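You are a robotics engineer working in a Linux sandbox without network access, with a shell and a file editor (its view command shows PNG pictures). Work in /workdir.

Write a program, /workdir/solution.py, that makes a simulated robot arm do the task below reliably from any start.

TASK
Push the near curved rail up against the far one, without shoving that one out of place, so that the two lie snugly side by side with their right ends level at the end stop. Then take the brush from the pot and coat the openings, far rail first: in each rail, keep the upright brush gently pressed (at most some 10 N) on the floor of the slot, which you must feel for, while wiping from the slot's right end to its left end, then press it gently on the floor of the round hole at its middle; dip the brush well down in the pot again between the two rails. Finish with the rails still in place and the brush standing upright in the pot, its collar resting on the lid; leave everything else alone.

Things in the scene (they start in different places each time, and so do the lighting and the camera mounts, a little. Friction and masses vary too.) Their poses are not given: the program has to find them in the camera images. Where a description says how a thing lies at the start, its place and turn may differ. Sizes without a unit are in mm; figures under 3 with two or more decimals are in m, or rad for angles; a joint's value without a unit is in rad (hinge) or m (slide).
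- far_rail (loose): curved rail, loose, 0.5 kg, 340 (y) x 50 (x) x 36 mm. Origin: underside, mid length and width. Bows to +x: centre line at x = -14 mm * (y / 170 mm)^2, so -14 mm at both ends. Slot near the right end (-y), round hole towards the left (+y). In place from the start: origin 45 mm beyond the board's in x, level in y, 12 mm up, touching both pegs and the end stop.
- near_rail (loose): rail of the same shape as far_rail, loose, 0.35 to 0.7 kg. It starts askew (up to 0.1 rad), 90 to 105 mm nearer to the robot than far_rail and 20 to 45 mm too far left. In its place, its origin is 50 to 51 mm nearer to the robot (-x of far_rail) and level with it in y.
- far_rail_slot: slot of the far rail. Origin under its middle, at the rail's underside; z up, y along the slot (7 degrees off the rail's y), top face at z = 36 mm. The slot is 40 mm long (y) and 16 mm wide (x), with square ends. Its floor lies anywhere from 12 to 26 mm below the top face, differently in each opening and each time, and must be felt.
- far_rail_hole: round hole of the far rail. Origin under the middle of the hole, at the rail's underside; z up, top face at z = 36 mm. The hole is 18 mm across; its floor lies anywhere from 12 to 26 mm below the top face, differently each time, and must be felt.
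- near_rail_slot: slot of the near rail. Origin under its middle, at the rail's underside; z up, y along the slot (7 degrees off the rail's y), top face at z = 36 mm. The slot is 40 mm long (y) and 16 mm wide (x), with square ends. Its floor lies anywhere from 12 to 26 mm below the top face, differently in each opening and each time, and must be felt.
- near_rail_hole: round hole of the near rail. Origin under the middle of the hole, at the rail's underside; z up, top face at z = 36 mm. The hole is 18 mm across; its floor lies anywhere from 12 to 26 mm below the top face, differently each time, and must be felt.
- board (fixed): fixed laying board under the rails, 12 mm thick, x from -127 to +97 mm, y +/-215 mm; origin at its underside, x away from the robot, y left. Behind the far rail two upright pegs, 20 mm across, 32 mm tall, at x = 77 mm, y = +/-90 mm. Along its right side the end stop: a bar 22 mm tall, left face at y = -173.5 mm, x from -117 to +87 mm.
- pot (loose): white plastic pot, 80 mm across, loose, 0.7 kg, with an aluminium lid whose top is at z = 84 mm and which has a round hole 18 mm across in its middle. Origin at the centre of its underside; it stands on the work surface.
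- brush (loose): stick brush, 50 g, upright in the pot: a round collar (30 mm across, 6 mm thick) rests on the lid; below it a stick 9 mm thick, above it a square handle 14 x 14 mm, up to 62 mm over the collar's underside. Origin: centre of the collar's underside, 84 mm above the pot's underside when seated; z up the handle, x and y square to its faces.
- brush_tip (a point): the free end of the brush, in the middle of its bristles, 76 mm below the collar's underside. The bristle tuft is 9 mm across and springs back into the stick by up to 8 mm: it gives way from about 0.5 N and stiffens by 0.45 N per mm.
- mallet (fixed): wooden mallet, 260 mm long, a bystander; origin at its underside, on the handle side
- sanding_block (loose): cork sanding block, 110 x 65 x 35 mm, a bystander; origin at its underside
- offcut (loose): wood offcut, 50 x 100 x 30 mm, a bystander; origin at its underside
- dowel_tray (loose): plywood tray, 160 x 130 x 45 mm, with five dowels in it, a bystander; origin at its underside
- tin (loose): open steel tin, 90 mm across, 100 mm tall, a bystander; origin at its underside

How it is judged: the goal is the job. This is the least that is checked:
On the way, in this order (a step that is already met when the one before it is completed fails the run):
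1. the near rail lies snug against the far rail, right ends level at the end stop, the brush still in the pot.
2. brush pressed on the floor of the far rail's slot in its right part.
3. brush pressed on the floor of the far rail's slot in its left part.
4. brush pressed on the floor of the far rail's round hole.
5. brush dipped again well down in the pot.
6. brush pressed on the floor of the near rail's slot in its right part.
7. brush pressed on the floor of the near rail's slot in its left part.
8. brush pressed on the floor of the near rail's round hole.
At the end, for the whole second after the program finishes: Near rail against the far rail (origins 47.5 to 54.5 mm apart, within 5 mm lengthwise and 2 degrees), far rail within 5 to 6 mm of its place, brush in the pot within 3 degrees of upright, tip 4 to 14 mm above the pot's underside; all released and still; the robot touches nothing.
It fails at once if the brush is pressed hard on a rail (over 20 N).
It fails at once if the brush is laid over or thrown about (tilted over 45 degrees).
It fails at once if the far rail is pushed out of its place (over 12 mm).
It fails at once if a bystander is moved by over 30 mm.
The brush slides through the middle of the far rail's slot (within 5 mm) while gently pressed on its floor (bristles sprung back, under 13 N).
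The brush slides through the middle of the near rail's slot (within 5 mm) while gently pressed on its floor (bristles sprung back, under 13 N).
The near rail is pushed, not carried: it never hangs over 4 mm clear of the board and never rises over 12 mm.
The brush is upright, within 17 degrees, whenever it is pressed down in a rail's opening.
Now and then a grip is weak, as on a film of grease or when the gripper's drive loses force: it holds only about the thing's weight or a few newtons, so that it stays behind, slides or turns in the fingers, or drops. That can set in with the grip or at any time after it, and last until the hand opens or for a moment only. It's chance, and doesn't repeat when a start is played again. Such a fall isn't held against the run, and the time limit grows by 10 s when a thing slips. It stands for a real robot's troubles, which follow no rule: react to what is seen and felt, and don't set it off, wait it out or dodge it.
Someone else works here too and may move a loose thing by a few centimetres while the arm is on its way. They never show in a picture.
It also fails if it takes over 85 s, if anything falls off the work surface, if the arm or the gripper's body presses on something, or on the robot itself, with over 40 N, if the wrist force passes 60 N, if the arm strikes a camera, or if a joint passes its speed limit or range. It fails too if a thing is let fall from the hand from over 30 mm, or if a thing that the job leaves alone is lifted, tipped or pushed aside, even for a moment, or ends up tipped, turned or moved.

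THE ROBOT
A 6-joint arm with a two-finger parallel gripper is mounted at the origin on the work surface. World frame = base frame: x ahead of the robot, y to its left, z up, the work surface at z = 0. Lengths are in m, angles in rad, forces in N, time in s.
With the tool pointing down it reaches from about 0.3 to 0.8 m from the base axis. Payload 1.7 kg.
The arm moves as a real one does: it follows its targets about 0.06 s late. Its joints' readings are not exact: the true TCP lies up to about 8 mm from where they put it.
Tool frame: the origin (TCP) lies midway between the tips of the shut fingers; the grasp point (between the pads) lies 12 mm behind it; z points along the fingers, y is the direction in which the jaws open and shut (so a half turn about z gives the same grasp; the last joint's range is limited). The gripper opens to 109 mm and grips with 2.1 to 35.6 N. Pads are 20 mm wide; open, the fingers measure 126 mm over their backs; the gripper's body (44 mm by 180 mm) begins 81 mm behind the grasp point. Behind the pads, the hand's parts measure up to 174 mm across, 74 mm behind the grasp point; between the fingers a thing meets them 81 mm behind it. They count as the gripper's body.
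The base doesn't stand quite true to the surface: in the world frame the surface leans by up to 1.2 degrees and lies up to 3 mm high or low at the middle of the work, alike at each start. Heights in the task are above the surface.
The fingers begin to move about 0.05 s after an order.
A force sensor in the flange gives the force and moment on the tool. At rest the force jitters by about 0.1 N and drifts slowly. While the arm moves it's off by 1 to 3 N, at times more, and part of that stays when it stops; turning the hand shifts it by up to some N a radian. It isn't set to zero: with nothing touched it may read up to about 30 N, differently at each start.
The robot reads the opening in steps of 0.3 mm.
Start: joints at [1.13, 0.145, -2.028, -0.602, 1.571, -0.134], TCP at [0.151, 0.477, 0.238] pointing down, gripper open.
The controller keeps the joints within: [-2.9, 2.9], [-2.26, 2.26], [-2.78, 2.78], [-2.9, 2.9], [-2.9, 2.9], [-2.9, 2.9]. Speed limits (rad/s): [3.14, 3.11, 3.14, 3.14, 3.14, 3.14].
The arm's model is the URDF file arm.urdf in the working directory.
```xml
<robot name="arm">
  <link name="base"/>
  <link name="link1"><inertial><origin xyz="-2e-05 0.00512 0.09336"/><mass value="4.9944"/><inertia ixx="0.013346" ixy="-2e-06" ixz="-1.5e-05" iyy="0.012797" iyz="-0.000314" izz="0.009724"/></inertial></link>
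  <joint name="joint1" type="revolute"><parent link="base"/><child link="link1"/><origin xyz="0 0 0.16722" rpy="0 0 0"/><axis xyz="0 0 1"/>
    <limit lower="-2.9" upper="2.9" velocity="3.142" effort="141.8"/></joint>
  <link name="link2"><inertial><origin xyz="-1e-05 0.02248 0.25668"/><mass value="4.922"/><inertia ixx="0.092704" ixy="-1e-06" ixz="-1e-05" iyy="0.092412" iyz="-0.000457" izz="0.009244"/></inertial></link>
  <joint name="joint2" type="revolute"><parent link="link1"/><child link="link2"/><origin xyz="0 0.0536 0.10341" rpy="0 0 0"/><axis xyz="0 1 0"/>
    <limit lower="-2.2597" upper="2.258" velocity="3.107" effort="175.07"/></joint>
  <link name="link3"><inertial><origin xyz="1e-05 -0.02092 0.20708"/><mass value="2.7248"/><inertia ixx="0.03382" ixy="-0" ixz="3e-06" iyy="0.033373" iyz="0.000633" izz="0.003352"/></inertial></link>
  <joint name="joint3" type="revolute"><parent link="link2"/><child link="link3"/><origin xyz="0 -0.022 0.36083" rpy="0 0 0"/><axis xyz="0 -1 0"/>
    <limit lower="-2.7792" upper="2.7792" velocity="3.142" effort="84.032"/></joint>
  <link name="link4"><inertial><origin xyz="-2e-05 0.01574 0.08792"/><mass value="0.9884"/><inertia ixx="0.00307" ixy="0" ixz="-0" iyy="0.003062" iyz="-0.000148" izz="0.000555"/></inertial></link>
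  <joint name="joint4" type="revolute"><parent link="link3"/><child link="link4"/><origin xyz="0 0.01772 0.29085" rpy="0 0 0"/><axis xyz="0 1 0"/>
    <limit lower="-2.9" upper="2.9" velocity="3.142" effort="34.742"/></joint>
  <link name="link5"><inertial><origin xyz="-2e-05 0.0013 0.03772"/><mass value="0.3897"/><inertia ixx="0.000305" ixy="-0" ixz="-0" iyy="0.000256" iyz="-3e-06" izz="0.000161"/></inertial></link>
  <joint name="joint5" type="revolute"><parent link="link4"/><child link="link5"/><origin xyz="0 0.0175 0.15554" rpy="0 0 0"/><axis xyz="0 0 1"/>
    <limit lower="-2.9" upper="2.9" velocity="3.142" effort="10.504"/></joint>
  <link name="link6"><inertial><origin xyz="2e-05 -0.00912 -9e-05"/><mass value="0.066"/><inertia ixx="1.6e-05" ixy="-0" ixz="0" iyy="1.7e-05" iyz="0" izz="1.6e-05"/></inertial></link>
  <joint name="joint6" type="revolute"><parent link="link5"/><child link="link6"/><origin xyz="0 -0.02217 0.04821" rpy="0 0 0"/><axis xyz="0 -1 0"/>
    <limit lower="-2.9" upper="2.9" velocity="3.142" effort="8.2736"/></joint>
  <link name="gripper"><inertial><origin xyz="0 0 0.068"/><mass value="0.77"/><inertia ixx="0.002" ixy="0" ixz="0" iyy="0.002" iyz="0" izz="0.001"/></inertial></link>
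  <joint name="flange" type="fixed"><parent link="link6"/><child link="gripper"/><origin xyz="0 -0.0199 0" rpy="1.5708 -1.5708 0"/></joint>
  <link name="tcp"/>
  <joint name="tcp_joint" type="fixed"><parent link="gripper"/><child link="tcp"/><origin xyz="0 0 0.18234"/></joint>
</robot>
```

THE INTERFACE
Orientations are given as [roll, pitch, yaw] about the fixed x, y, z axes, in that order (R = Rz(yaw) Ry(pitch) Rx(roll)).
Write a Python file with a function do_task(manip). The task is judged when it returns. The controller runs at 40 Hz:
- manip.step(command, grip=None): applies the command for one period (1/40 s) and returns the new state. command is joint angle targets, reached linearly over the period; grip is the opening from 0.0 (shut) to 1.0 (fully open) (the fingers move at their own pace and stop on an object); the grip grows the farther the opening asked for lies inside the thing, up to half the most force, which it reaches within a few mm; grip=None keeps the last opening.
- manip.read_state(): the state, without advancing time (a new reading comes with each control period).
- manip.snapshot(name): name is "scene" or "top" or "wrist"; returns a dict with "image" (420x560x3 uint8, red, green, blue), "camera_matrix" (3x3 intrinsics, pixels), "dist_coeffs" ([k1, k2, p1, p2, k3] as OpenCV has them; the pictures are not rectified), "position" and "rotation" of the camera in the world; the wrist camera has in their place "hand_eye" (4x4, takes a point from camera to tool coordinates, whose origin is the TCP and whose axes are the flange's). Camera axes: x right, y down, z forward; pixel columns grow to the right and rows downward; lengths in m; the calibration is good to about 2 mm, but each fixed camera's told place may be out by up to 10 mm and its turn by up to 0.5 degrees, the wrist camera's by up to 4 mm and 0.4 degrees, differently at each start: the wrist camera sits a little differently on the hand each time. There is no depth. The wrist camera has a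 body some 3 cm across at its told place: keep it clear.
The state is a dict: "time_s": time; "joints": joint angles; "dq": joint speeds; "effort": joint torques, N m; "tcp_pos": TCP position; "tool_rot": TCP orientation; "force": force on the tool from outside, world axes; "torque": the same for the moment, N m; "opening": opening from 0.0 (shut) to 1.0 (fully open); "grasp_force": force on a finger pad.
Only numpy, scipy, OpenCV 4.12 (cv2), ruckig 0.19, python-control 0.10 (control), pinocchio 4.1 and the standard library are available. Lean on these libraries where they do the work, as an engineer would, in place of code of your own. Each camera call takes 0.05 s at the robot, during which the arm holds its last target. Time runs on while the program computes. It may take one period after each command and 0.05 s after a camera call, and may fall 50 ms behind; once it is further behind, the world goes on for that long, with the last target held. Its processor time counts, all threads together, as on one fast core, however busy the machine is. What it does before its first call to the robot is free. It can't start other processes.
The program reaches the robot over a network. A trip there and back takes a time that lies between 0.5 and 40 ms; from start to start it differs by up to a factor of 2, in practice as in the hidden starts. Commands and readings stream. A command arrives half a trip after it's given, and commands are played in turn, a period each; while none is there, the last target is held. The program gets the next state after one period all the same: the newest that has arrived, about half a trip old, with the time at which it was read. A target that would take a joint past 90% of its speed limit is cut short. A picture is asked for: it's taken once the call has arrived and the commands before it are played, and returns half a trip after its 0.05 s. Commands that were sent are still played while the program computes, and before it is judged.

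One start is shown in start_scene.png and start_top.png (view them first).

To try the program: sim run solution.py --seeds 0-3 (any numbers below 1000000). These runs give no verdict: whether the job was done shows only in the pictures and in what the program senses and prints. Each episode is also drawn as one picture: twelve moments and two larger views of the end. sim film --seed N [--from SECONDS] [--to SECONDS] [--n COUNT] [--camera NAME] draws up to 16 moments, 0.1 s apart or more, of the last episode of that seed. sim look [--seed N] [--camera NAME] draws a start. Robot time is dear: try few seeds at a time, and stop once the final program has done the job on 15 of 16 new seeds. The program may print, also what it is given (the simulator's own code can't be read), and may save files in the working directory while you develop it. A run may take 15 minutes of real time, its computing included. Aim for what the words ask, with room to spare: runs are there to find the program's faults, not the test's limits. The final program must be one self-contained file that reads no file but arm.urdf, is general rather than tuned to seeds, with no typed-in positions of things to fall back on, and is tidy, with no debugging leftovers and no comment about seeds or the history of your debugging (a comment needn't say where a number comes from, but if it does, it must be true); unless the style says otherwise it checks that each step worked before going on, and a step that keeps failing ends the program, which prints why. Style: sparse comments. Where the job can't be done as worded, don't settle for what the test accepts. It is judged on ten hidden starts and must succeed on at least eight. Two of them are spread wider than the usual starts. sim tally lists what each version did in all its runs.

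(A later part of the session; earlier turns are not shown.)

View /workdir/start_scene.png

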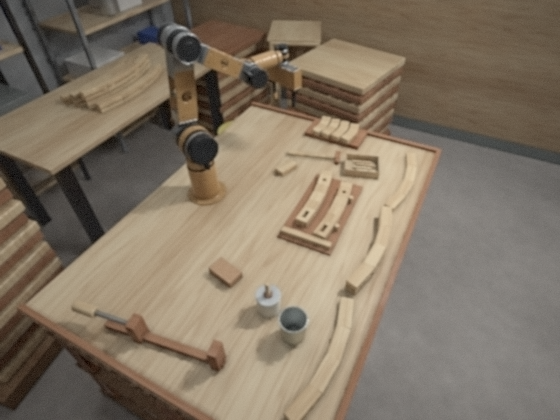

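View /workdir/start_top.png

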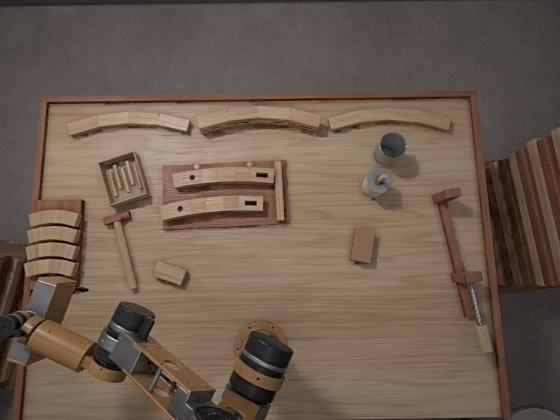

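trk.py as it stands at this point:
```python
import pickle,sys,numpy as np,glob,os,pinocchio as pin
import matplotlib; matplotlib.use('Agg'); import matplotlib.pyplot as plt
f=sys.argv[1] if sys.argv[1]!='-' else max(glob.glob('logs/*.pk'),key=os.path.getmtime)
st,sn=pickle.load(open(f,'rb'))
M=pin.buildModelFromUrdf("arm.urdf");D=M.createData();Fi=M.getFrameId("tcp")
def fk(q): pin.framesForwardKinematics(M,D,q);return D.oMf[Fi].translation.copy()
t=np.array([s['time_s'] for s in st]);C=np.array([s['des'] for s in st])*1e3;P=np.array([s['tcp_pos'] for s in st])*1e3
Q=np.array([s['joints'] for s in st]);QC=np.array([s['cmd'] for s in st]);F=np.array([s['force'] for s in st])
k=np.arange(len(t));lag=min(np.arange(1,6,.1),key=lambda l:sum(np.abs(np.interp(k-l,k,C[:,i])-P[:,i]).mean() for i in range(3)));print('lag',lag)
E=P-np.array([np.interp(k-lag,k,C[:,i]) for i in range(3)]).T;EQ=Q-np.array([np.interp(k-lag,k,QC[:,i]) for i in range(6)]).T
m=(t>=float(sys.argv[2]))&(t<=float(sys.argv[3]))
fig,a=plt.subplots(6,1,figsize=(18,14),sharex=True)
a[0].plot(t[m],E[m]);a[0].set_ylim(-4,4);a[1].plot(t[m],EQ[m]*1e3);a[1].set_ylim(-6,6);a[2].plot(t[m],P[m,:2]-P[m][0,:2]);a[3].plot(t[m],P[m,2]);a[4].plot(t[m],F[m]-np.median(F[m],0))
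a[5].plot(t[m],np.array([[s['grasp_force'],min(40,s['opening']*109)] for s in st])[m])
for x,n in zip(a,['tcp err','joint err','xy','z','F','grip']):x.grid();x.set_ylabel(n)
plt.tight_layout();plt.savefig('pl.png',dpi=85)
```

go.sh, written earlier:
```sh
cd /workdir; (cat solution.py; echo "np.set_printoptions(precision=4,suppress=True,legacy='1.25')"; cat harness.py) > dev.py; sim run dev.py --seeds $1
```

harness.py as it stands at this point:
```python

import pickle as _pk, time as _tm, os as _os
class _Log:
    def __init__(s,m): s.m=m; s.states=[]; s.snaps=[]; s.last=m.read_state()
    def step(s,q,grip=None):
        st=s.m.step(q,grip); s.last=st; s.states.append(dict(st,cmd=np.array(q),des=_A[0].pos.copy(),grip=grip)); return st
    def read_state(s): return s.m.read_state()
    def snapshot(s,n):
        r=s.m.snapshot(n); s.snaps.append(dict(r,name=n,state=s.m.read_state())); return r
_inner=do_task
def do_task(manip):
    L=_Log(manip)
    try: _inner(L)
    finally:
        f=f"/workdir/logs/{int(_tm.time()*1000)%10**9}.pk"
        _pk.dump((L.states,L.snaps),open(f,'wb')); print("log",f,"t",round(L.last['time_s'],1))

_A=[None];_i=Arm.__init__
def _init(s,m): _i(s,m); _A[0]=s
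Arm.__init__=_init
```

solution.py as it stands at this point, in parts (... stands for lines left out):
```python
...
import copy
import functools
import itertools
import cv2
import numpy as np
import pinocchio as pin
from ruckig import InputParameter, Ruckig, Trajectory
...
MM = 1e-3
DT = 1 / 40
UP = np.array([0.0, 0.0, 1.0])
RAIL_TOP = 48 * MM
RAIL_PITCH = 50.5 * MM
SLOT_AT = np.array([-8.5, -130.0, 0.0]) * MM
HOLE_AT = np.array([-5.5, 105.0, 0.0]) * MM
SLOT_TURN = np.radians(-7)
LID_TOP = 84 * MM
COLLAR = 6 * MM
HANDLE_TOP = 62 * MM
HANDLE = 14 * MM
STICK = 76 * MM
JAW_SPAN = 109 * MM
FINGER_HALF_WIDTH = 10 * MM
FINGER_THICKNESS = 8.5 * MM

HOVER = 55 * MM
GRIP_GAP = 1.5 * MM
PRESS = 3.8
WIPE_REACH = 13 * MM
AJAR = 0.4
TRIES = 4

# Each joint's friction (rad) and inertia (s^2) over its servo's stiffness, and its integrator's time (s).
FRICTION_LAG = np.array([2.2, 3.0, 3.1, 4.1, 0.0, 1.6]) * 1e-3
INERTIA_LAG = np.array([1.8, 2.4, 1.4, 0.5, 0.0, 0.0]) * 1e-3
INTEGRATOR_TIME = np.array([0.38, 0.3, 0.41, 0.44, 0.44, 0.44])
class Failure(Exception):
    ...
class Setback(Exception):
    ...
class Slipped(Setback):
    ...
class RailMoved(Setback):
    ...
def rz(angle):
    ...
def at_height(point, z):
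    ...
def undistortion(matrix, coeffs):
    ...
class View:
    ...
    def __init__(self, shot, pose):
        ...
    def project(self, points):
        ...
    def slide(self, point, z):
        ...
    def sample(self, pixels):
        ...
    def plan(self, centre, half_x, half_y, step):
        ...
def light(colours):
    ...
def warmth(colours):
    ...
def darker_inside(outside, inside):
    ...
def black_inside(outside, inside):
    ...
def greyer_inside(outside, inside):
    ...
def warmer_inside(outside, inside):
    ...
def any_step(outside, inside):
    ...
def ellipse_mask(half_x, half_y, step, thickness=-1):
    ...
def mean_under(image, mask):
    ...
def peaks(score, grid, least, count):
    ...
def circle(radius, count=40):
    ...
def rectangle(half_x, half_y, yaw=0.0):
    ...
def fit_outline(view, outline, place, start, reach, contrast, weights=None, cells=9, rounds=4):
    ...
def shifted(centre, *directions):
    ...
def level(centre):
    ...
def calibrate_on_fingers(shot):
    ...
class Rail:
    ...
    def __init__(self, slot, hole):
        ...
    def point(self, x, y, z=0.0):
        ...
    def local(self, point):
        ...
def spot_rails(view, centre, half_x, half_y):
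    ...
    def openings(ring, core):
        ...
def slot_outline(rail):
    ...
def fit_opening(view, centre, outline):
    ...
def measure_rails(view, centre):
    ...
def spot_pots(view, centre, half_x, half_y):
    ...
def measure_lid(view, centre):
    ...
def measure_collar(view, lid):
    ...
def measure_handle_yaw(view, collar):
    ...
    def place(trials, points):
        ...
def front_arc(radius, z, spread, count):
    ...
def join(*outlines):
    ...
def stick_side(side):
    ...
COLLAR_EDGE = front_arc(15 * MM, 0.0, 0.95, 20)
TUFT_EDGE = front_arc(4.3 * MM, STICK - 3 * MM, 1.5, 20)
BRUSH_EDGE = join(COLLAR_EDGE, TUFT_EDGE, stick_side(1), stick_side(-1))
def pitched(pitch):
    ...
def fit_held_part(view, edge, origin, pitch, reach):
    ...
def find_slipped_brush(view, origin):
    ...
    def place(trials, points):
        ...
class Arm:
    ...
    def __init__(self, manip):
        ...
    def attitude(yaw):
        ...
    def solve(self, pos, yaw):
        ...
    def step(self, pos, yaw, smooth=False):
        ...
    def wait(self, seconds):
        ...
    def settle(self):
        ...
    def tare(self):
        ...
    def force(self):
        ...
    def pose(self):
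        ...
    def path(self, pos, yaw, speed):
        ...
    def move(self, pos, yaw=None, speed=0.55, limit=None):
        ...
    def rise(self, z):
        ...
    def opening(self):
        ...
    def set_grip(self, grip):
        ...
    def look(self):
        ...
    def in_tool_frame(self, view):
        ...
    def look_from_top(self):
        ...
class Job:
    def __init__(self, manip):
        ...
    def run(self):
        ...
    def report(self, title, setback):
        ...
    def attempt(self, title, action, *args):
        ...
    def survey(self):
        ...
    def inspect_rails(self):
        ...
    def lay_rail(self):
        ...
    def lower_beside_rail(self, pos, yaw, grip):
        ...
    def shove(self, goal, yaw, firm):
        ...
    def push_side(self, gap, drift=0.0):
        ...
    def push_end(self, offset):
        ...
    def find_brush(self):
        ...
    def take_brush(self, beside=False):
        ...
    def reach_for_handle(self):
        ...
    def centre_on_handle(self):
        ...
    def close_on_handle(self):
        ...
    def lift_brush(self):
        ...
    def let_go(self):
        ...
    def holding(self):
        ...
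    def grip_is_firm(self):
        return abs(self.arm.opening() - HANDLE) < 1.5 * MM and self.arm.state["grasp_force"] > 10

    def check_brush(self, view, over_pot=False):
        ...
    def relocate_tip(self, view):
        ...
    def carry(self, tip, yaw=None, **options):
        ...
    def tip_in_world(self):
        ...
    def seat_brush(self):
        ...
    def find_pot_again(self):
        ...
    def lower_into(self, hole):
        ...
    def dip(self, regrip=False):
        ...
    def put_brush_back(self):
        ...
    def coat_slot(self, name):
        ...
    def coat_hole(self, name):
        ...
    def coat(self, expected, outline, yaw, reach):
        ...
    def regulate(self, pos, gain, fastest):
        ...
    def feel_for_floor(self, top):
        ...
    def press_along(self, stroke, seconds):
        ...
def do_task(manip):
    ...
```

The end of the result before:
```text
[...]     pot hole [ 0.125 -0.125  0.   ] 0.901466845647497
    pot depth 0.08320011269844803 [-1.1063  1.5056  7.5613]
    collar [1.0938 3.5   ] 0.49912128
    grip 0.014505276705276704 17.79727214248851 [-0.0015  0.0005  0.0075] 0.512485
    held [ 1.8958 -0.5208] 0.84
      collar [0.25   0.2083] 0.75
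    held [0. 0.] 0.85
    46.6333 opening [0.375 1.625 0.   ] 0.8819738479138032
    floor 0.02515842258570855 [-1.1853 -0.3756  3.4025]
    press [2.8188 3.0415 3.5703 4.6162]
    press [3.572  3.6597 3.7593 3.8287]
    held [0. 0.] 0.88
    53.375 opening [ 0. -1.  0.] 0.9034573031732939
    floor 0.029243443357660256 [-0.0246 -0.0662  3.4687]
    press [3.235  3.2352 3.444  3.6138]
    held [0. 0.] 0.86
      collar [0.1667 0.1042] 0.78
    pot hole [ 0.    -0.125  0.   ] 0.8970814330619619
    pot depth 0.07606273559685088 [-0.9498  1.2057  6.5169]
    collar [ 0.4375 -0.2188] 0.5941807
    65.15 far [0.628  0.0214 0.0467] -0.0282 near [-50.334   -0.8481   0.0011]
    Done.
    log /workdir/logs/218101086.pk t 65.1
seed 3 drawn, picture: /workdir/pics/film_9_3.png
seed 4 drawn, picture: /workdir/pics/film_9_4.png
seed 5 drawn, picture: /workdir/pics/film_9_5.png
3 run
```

```bash
cd /workdir; python trk.py logs/218101086.pk 18 46
```

View /workdir/pl.png

View /workdir/pics/film_9_5.png

```text
lag 2.8000000000000016
```

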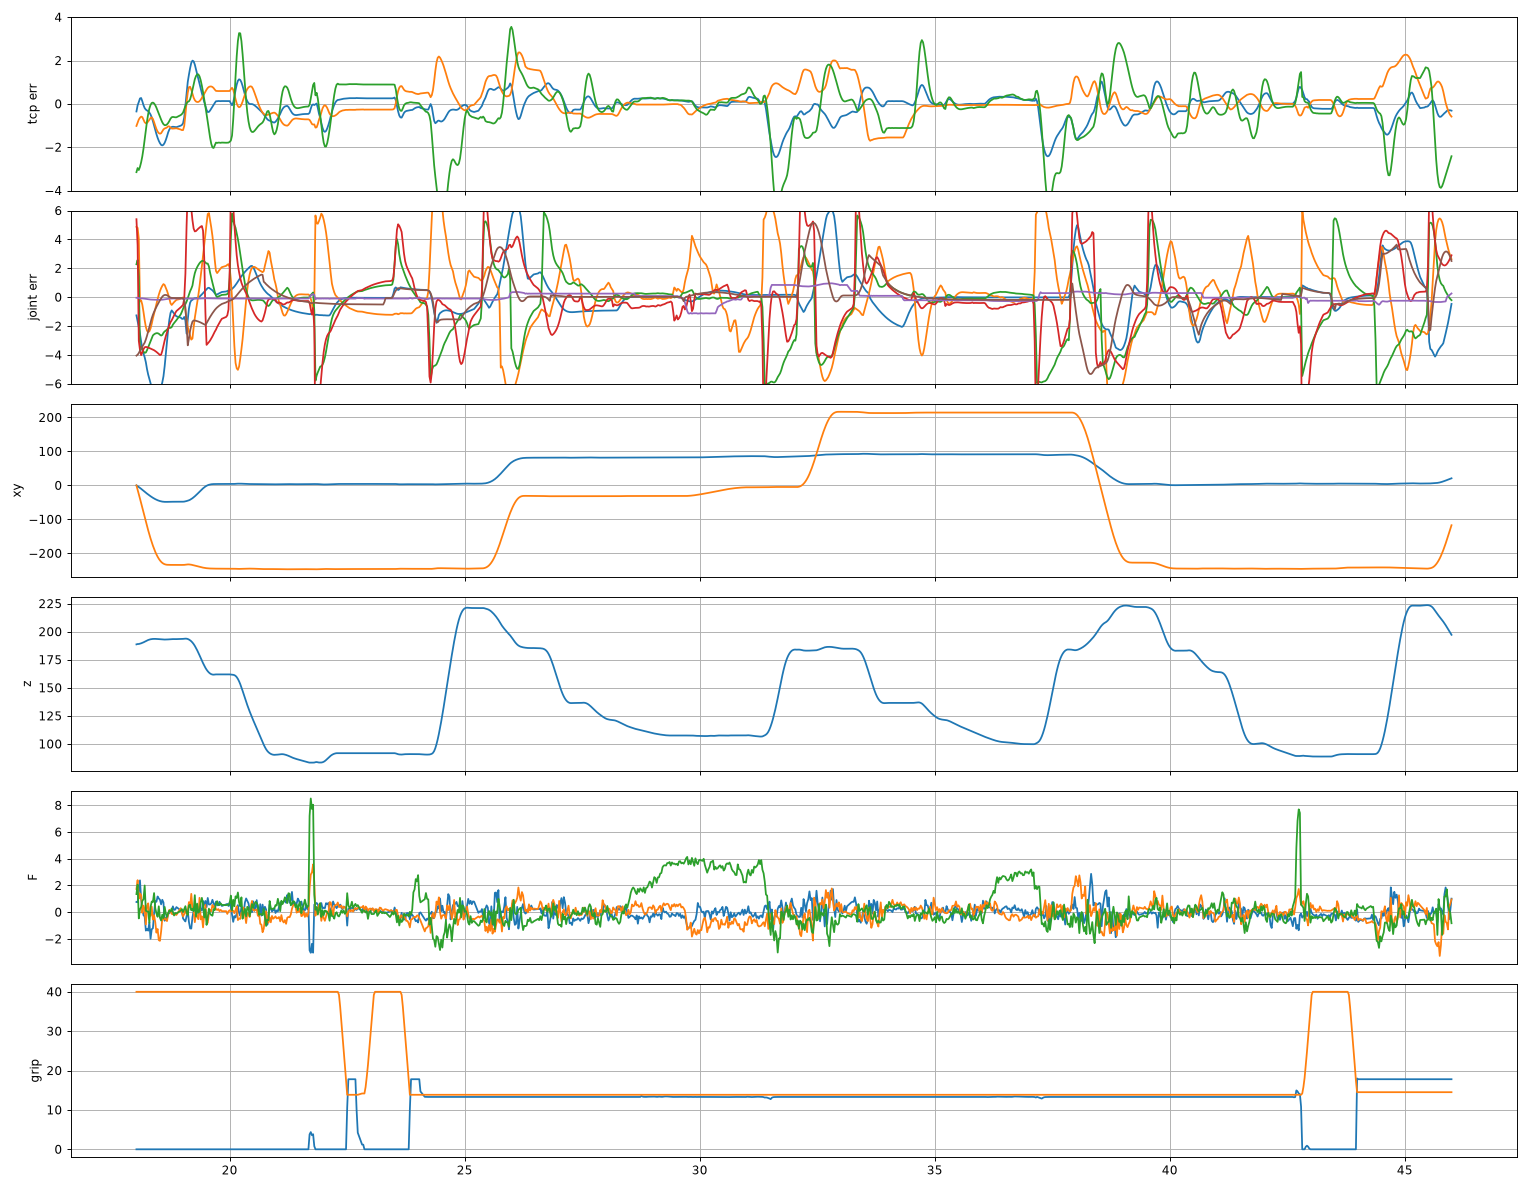

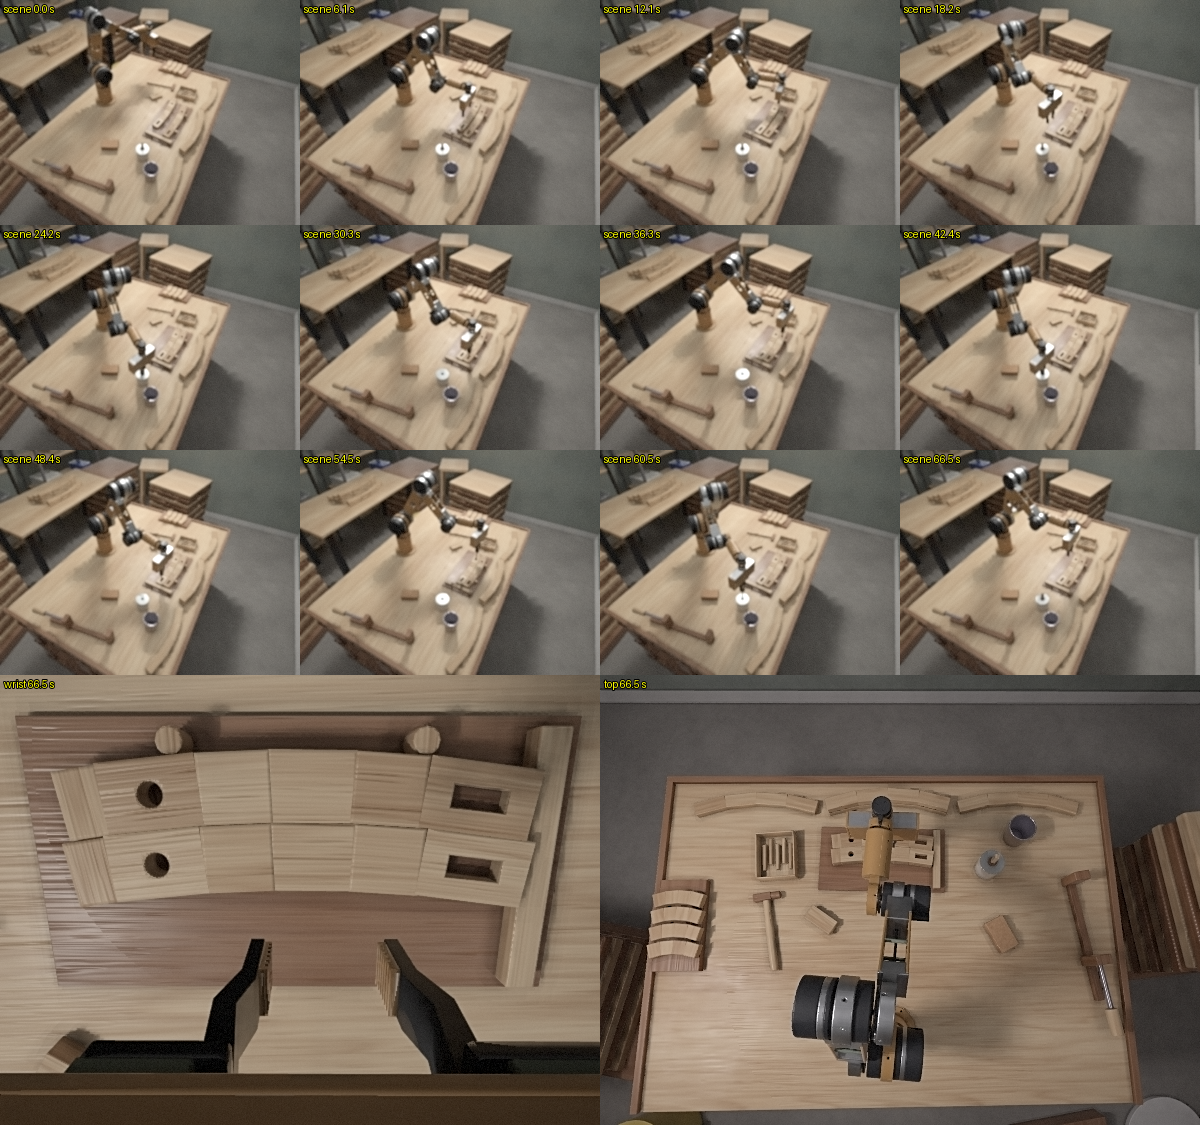

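```bash
cd /workdir; sed -i 's/GRIP_GAP = 1.5/GRIP_GAP = 2.5/; s/self.arm.state\["grasp_force"\] > 10/self.arm.state["grasp_force"] > 15/' solution.py; sed -i 's/des=_A\[0\].pos.copy(),/des=_A[0].pos.copy(),qd=_A[0].q.copy(),/' harness.py; sh go.sh 11-14 > o.txt; grep -v "rails 0\|shove\|press\|  collar\|^    collar\|picture" o.txt
```

```text
seed 11: ran (75.21 s, 0.34 s of it while the program computed)
  peaks (forces smoothed over 0.04 s; joint_speed as a share of its limit): {'wrist_N': 19.41, 'joint_speed': 0.45}
  printed:
    he [ 2.7662 -1.7501 -1.8393] 0.8685812
    2.375 far [ 0.6399 -0.0395  0.0469] -0.0609 near [-90.857   35.6295   0.0518]
    7.275 far [ 0.6396 -0.0395  0.0465] -0.0602 near [-59.5334  23.6512   0.0043]
    17.2167 far [ 0.6396 -0.0394  0.047 ] -0.0632 near [-50.437   -0.7972   0.0027]
    lid [ 0.52  -0.456  0.084] [ 0.5176 -0.4546  0.0855] 0.5247652
    lid touch -0.002228290452782819
    grip 0.016483268983268982 17.799733865867893 [-0.0001 -0.0011  0.0095] 0.5358256
    23.0 s, taking the brush: the handle is not square between the fingers.
    lid [ 0.5136 -0.4546  0.0833] [ 0.5179 -0.4556  0.086 ] 0.53320473
    lid touch -0.002668038472351239
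    grip 0.01846126126126126 17.798031075362815 [-0.0004 -0.0001  0.0095] 0.59349966
    29.4 s, taking the brush: the handle is not square between the fingers.
    lid [ 0.5139 -0.4556  0.0834] [ 0.518  -0.4554  0.0856] 0.5330692
    lid touch -0.002190154060243879
    grip 0.014175611325611324 17.795695066452026 [-0.0008  0.0001  0.0096] 0.7846346
    held [0.     0.0521] 0.94
    held [0.1458 0.    ] 0.86
    38.0917 opening [0.375 0.5   0.   ] 0.8878638272077026
    floor 0.031023820357450507 [ 0.0848 -0.2053  3.67  ]
    held [ 0.     -0.1042] 0.86
    45.0583 opening [ 0.125 -1.125  0.   ] 0.8870991430661274
    floor 0.023271220625023015 [-0.3554  0.3677  4.3775]
    held [-0.1458  0.1562] 0.94
    pot hole [-0.125 -0.25   0.   ] 0.9242597217026781
    pot depth 0.07607090240299502 [-0.2475  1.0577  7.162 ]
    held [ 0.     -0.0521] 0.9
    56.2167 opening [0.125 0.75  0.   ] 0.8628489003179801
    floor 0.01850337887138387 [ 0.3444 -0.6945  3.7715]
    held [ 0.1458 -0.0521] 0.89
    62.5083 opening [ 0.125 -1.     0.   ] 0.913197374096965
    floor 0.022115089063715787 [-0.3772  0.2869  3.8022]
    held [-0.1458  0.0521] 0.95
    pot hole [0.    0.125 0.   ] 0.9265866672330297
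    pot depth 0.07607324757419882 [-0.3332  0.5386  6.4498]
    73.8167 far [ 0.6396 -0.0394  0.0469] -0.0623 near [-50.4466  -0.8225   0.0011]
    Done.
    log /workdir/logs/218269564.pk t 73.7
seed 12: ran (70.11 s, 0.49 s of it while the program computed)
  peaks (forces smoothed over 0.04 s; joint_speed as a share of its limit): {'wrist_N': 22.89, 'joint_speed': 0.42}
  printed:
    he [-1.6702  0.0625  1.6188] 0.9132503
    2.2333 far [0.6224 0.0779 0.047 ] -0.0418 near [-91.475   41.482    0.0599]
    7.1333 far [0.6221 0.0777 0.0462] -0.0417 near [-60.1867  28.8678   0.0032]
    17.075 far [0.6224 0.0778 0.0467] -0.042 near [-50.5819  -0.7428   0.0011]
    lid [ 0.442 -0.252  0.084] [ 0.4405 -0.2512  0.0848] 0.5062041
    lid touch -0.0014551396047310233
    grip 0.014175611325611324 17.79938042163849 [0.     0.0007 0.0094] 0.40825295
    held [-0.5833 -1.5104] 0.51
    held [0.     0.3125] 0.74
    24.9 s, coating the far rail's slot: the grip has gone weak.
    held [ 0.     -0.0521] 0.66
    26.2 s, over the pot: the grip has gone weak.
    slipped [-0.0018  0.0036  0.0047] 0.4763474
    pot hole [-0.125  0.     0.   ] 0.8942333414225312
    pot depth 0.083123329551827 [-1.9845  1.6679  9.0326]
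    grip 0.013845945945945943 17.792157232761383 [0.0005 0.0006 0.0086] 0.44348374
    held [-0.1458 -1.25  ] 0.68
    held [ 0.     -0.0521] 0.75
    33.5 opening [0.125 0.25  0.   ] 0.8340436637500357
    floor 0.020952236923705167 [-0.4926  0.935   3.413 ]
    held [ 0.     -0.0521] 0.7
    40.0417 opening [ 0.375 -1.25   0.   ] 0.8518471411217646
    floor 0.02933374959895073 [-0.0558 -0.6117  3.7087]
    held [0. 0.] 0.65
    pot hole [0.125 0.    0.   ] 0.8874897486087513
    pot depth 0.07605322827322336 [-1.559   1.2118  9.3421]
    held [0. 0.] 0.67
    51.0083 opening [0.25  0.125 0.   ] 0.777788035981949
    floor 0.024138392968353545 [-0.0146  0.3645  3.6955]
    held [ 0.     -0.0521] 0.62
    57.6 opening [ 0.5   -1.625  0.   ] 0.8418640511439293
    floor 0.02473507592418102 [-1.0164  0.1719  3.5749]
    held [0.     0.1042] 0.66
    pot hole [ 0.    -0.125  0.   ] 0.8908226105359802
    pot depth 0.07605402853730615 [-2.0917  0.8122  9.0871]
    68.7 far [0.6226 0.0781 0.047 ] -0.042 near [-50.3976  -0.8014   0.0006]
    Done.
    log /workdir/logs/218265156.pk t 68.6
seed 13: ran (74.91 s, 0.23 s of it while the program computed)
  peaks (forces smoothed over 0.04 s; joint_speed as a share of its limit): {'wrist_N': 20.6, 'joint_speed': 0.4}
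  printed:
    he [-0.4925 -2.5     1.0966] 0.79908264
    2.0917 far [0.642  0.1237 0.0468] -0.0289 near [-91.1367  44.6823   0.1117]
    7.0083 far [0.6418 0.1238 0.0464] -0.0288 near [-59.5028  31.1438   0.0155]
    16.875 far [0.6419 0.1239 0.0468] -0.0292 near [-50.3929  -0.6566   0.0005]
    lid [ 0.514 -0.37   0.084] [ 0.5157 -0.3683  0.0848] 0.56122994
    lid touch -0.001389629722930802
    grip 0.013845945945945943 17.78927743434906 [-0.0027  0.0004  0.0095] 0.39214772
    held [ 2.0417 -0.3125] 0.87
    23.6 s, taking the brush: the brush has shifted in the fingers.
    held [ 2.1875 -0.3125] 0.88
    24.5 s, over the pot: the brush has shifted in the fingers.
    slipped [-0.0005  0.0066  0.0094] 0.74771535
    pot hole [-0.5  -0.75  0.  ] 0.8766489515308618
    pot depth 0.08265979307290076 [-0.597   0.8899  6.0291]
    grip 0.013845945945945943 17.80102640390396 [-0.0021  0.0005  0.0089] 0.46600753
    held [ 2.1875 -0.3125] 0.88
    30.3 s, taking the brush: the brush has shifted in the fingers.
    held [ 2.1875 -0.3125] 0.88
    31.2 s, over the pot: the brush has shifted in the fingers.
    slipped [0.0005 0.004  0.0047] 0.7464802
    pot hole [0. 0. 0.] 0.8761855857759778
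    pot depth 0.07999720808209203 [-0.8313  1.2286  5.5336]
    grip 0.013845945945945943 17.79605805873871 [-0.0021  0.0005  0.009 ] 0.44904676
    held [ 2.1875 -0.2604] 0.85
    36.8 s, taking the brush: the brush has shifted in the fingers.
    held [ 2.1875 -0.3646] 0.88
    37.6 s, over the pot: the brush has shifted in the fingers.
    slipped [0.0009 0.0029 0.0047] 0.7395721
    pot hole [0. 0. 0.] 0.8776203225566479
    pot depth 0.07887193574926908 [-0.5935  0.6736  6.075 ]
    grip 0.013845945945945943 17.79818683862686 [-0.0023  0.0006  0.0088] 0.39429364
    held [ 2.3333 -0.5208] 0.86
    43.2 s, taking the brush: the brush has shifted in the fingers.
    held [ 2.3333 -0.5208] 0.88
    44.1 s, over the pot: the brush has shifted in the fingers.
    slipped [0.0005 0.004  0.0047] 0.7298407
    pot hole [ 0.    -0.125  0.   ] 0.8743464206973114
    pot depth 0.0799987069275971 [-0.8541 -0.3186  5.6228]
    grip 0.013845945945945943 17.794832289218903 [-0.0021  0.0005  0.0088] 0.44395632
    held [ 2.1875 -0.4167] 0.82
    49.7 s, taking the brush: the brush has shifted in the fingers.
    held [ 2.3333 -0.4167] 0.88
    50.5 s, over the pot: the brush has shifted in the fingers.
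    slipped [0.0005 0.0044 0.0047] 0.74781924
    pot hole [0.    0.125 0.   ] 0.8737841577667326
    pot depth 0.08040340198723821 [0.1941 0.9028 6.5737]
    grip 0.013845945945945943 17.792893052101135 [-0.0023  0.0007  0.0092] 0.40488234
    held [ 2.1875 -0.6771] 0.86
    56.2 s, taking the brush: the brush has shifted in the fingers.
    held [ 2.1875 -0.6771] 0.89
    57.0 s, over the pot: the brush has shifted in the fingers.
    slipped [-0.0005  0.007   0.0047] 0.72793794
    pot hole [0. 0. 0.] 0.877788574247524
    pot depth 0.08300052797854897 [-1.2658  0.6887  5.9713]
    grip 0.013845945945945943 17.79348760843277 [-0.0026  0.0004  0.0094] 0.40304884
    held [ 2.0417 -0.3125] 0.85
    62.9 s, taking the brush: the brush has shifted in the fingers.
    held [ 2.1875 -0.3125] 0.88
    63.7 s, over the pot: the brush has shifted in the fingers.
    slipped [0.0006 0.0036 0.0047] 0.7554296
    pot hole [-0.125  0.     0.   ] 0.8803377885746402
    pot depth 0.07961934856007359 [-0.8467  0.0321  5.7205]
    grip 0.013845945945945943 17.792294919490814 [-0.0027  0.0003  0.0092] 0.37404376
    held [ 2.0417 -0.1563] 0.87
    69.4 s, taking the brush: the brush has shifted in the fingers.
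    held [ 2.1875 -0.1563] 0.89
    70.2 s, over the pot: the brush has shifted in the fingers.
    slipped [0.0009 0.0025 0.0047] 0.7500829
    pot hole [ 0.125 -0.125  0.   ] 0.8737672376829362
    pot depth 0.07851512623349684 [-1.3136  0.8695  5.6649]
    Stopped: taking the brush keeps failing.
    log /workdir/logs/218277540.pk t 73.5
seed 14: ran (61.33 s, 0.57 s of it while the program computed)
  peaks (forces smoothed over 0.04 s; joint_speed as a share of its limit): {'wrist_N': 18.92, 'joint_speed': 0.54}
  printed:
    he [ 1.1734 -1.3127  0.4482] 0.8946621
    2.375 far [ 0.5634 -0.1036  0.0468] 0.0561 near [-97.9863  34.3063  -0.0348]
    7.4167 far [ 0.5632 -0.1034  0.046 ] 0.056 near [-58.6678  22.8436   0.0064]
    17.1833 far [ 0.5632 -0.1035  0.0462] 0.0569 near [-50.6111  -0.6143   0.0011]
    lid [ 0.572 -0.384  0.084] [ 0.565  -0.3888  0.0843] 0.48913154
    lid touch -0.0008796837559673781
    grip 0.014175611325611324 17.799209654331207 [-0.0026  0.0003  0.0095] 0.24490471
    held [ 2.7708 -0.5208] 0.43
    held [-0.1458 -0.3125] 0.6
    25.1167 opening [ 0.   -0.25  0.  ] 0.7881093703043005
    floor 0.029746241373460575 [-0.6937  0.185   3.9161]
    held [-0.1458  0.    ] 0.57
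    32.1333 opening [ 0.25  -1.625  0.   ] 0.7698893709523171
    floor 0.02828230818165936 [-0.2437 -0.3703  3.3685]
    held [ 0.1458 -0.1563] 0.36
    pot hole [0.25  0.375 0.   ] 0.7350629730553572
    pot depth 0.07604354834885726 [-1.0116  1.0387  6.7443]
    held [-0.1458  0.1562] 0.52
    42.5917 opening [0.125 0.25  0.   ] 0.7393822216055714
    floor 0.020635055901280702 [-0.1974  1.2906  3.7077]
    held [ 0.1458 -0.1042] 0.52
    48.9833 opening [ 0.5   -1.625  0.   ] 0.7331105046571754
    floor 0.02145216002761184 [-0.0798  0.0704  3.556 ]
    held [ 0.     -0.0521] 0.37
    pot hole [0.    0.125 0.   ] 0.720539239488133
    pot depth 0.07603547903978185 [-0.9264  0.0682  5.8627]
    59.6833 far [ 0.5635 -0.1035  0.0466] 0.0563 near [-50.5653  -0.7675   0.0011]
    Done.
    log /workdir/logs/218249967.pk t 59.6
4 run
```

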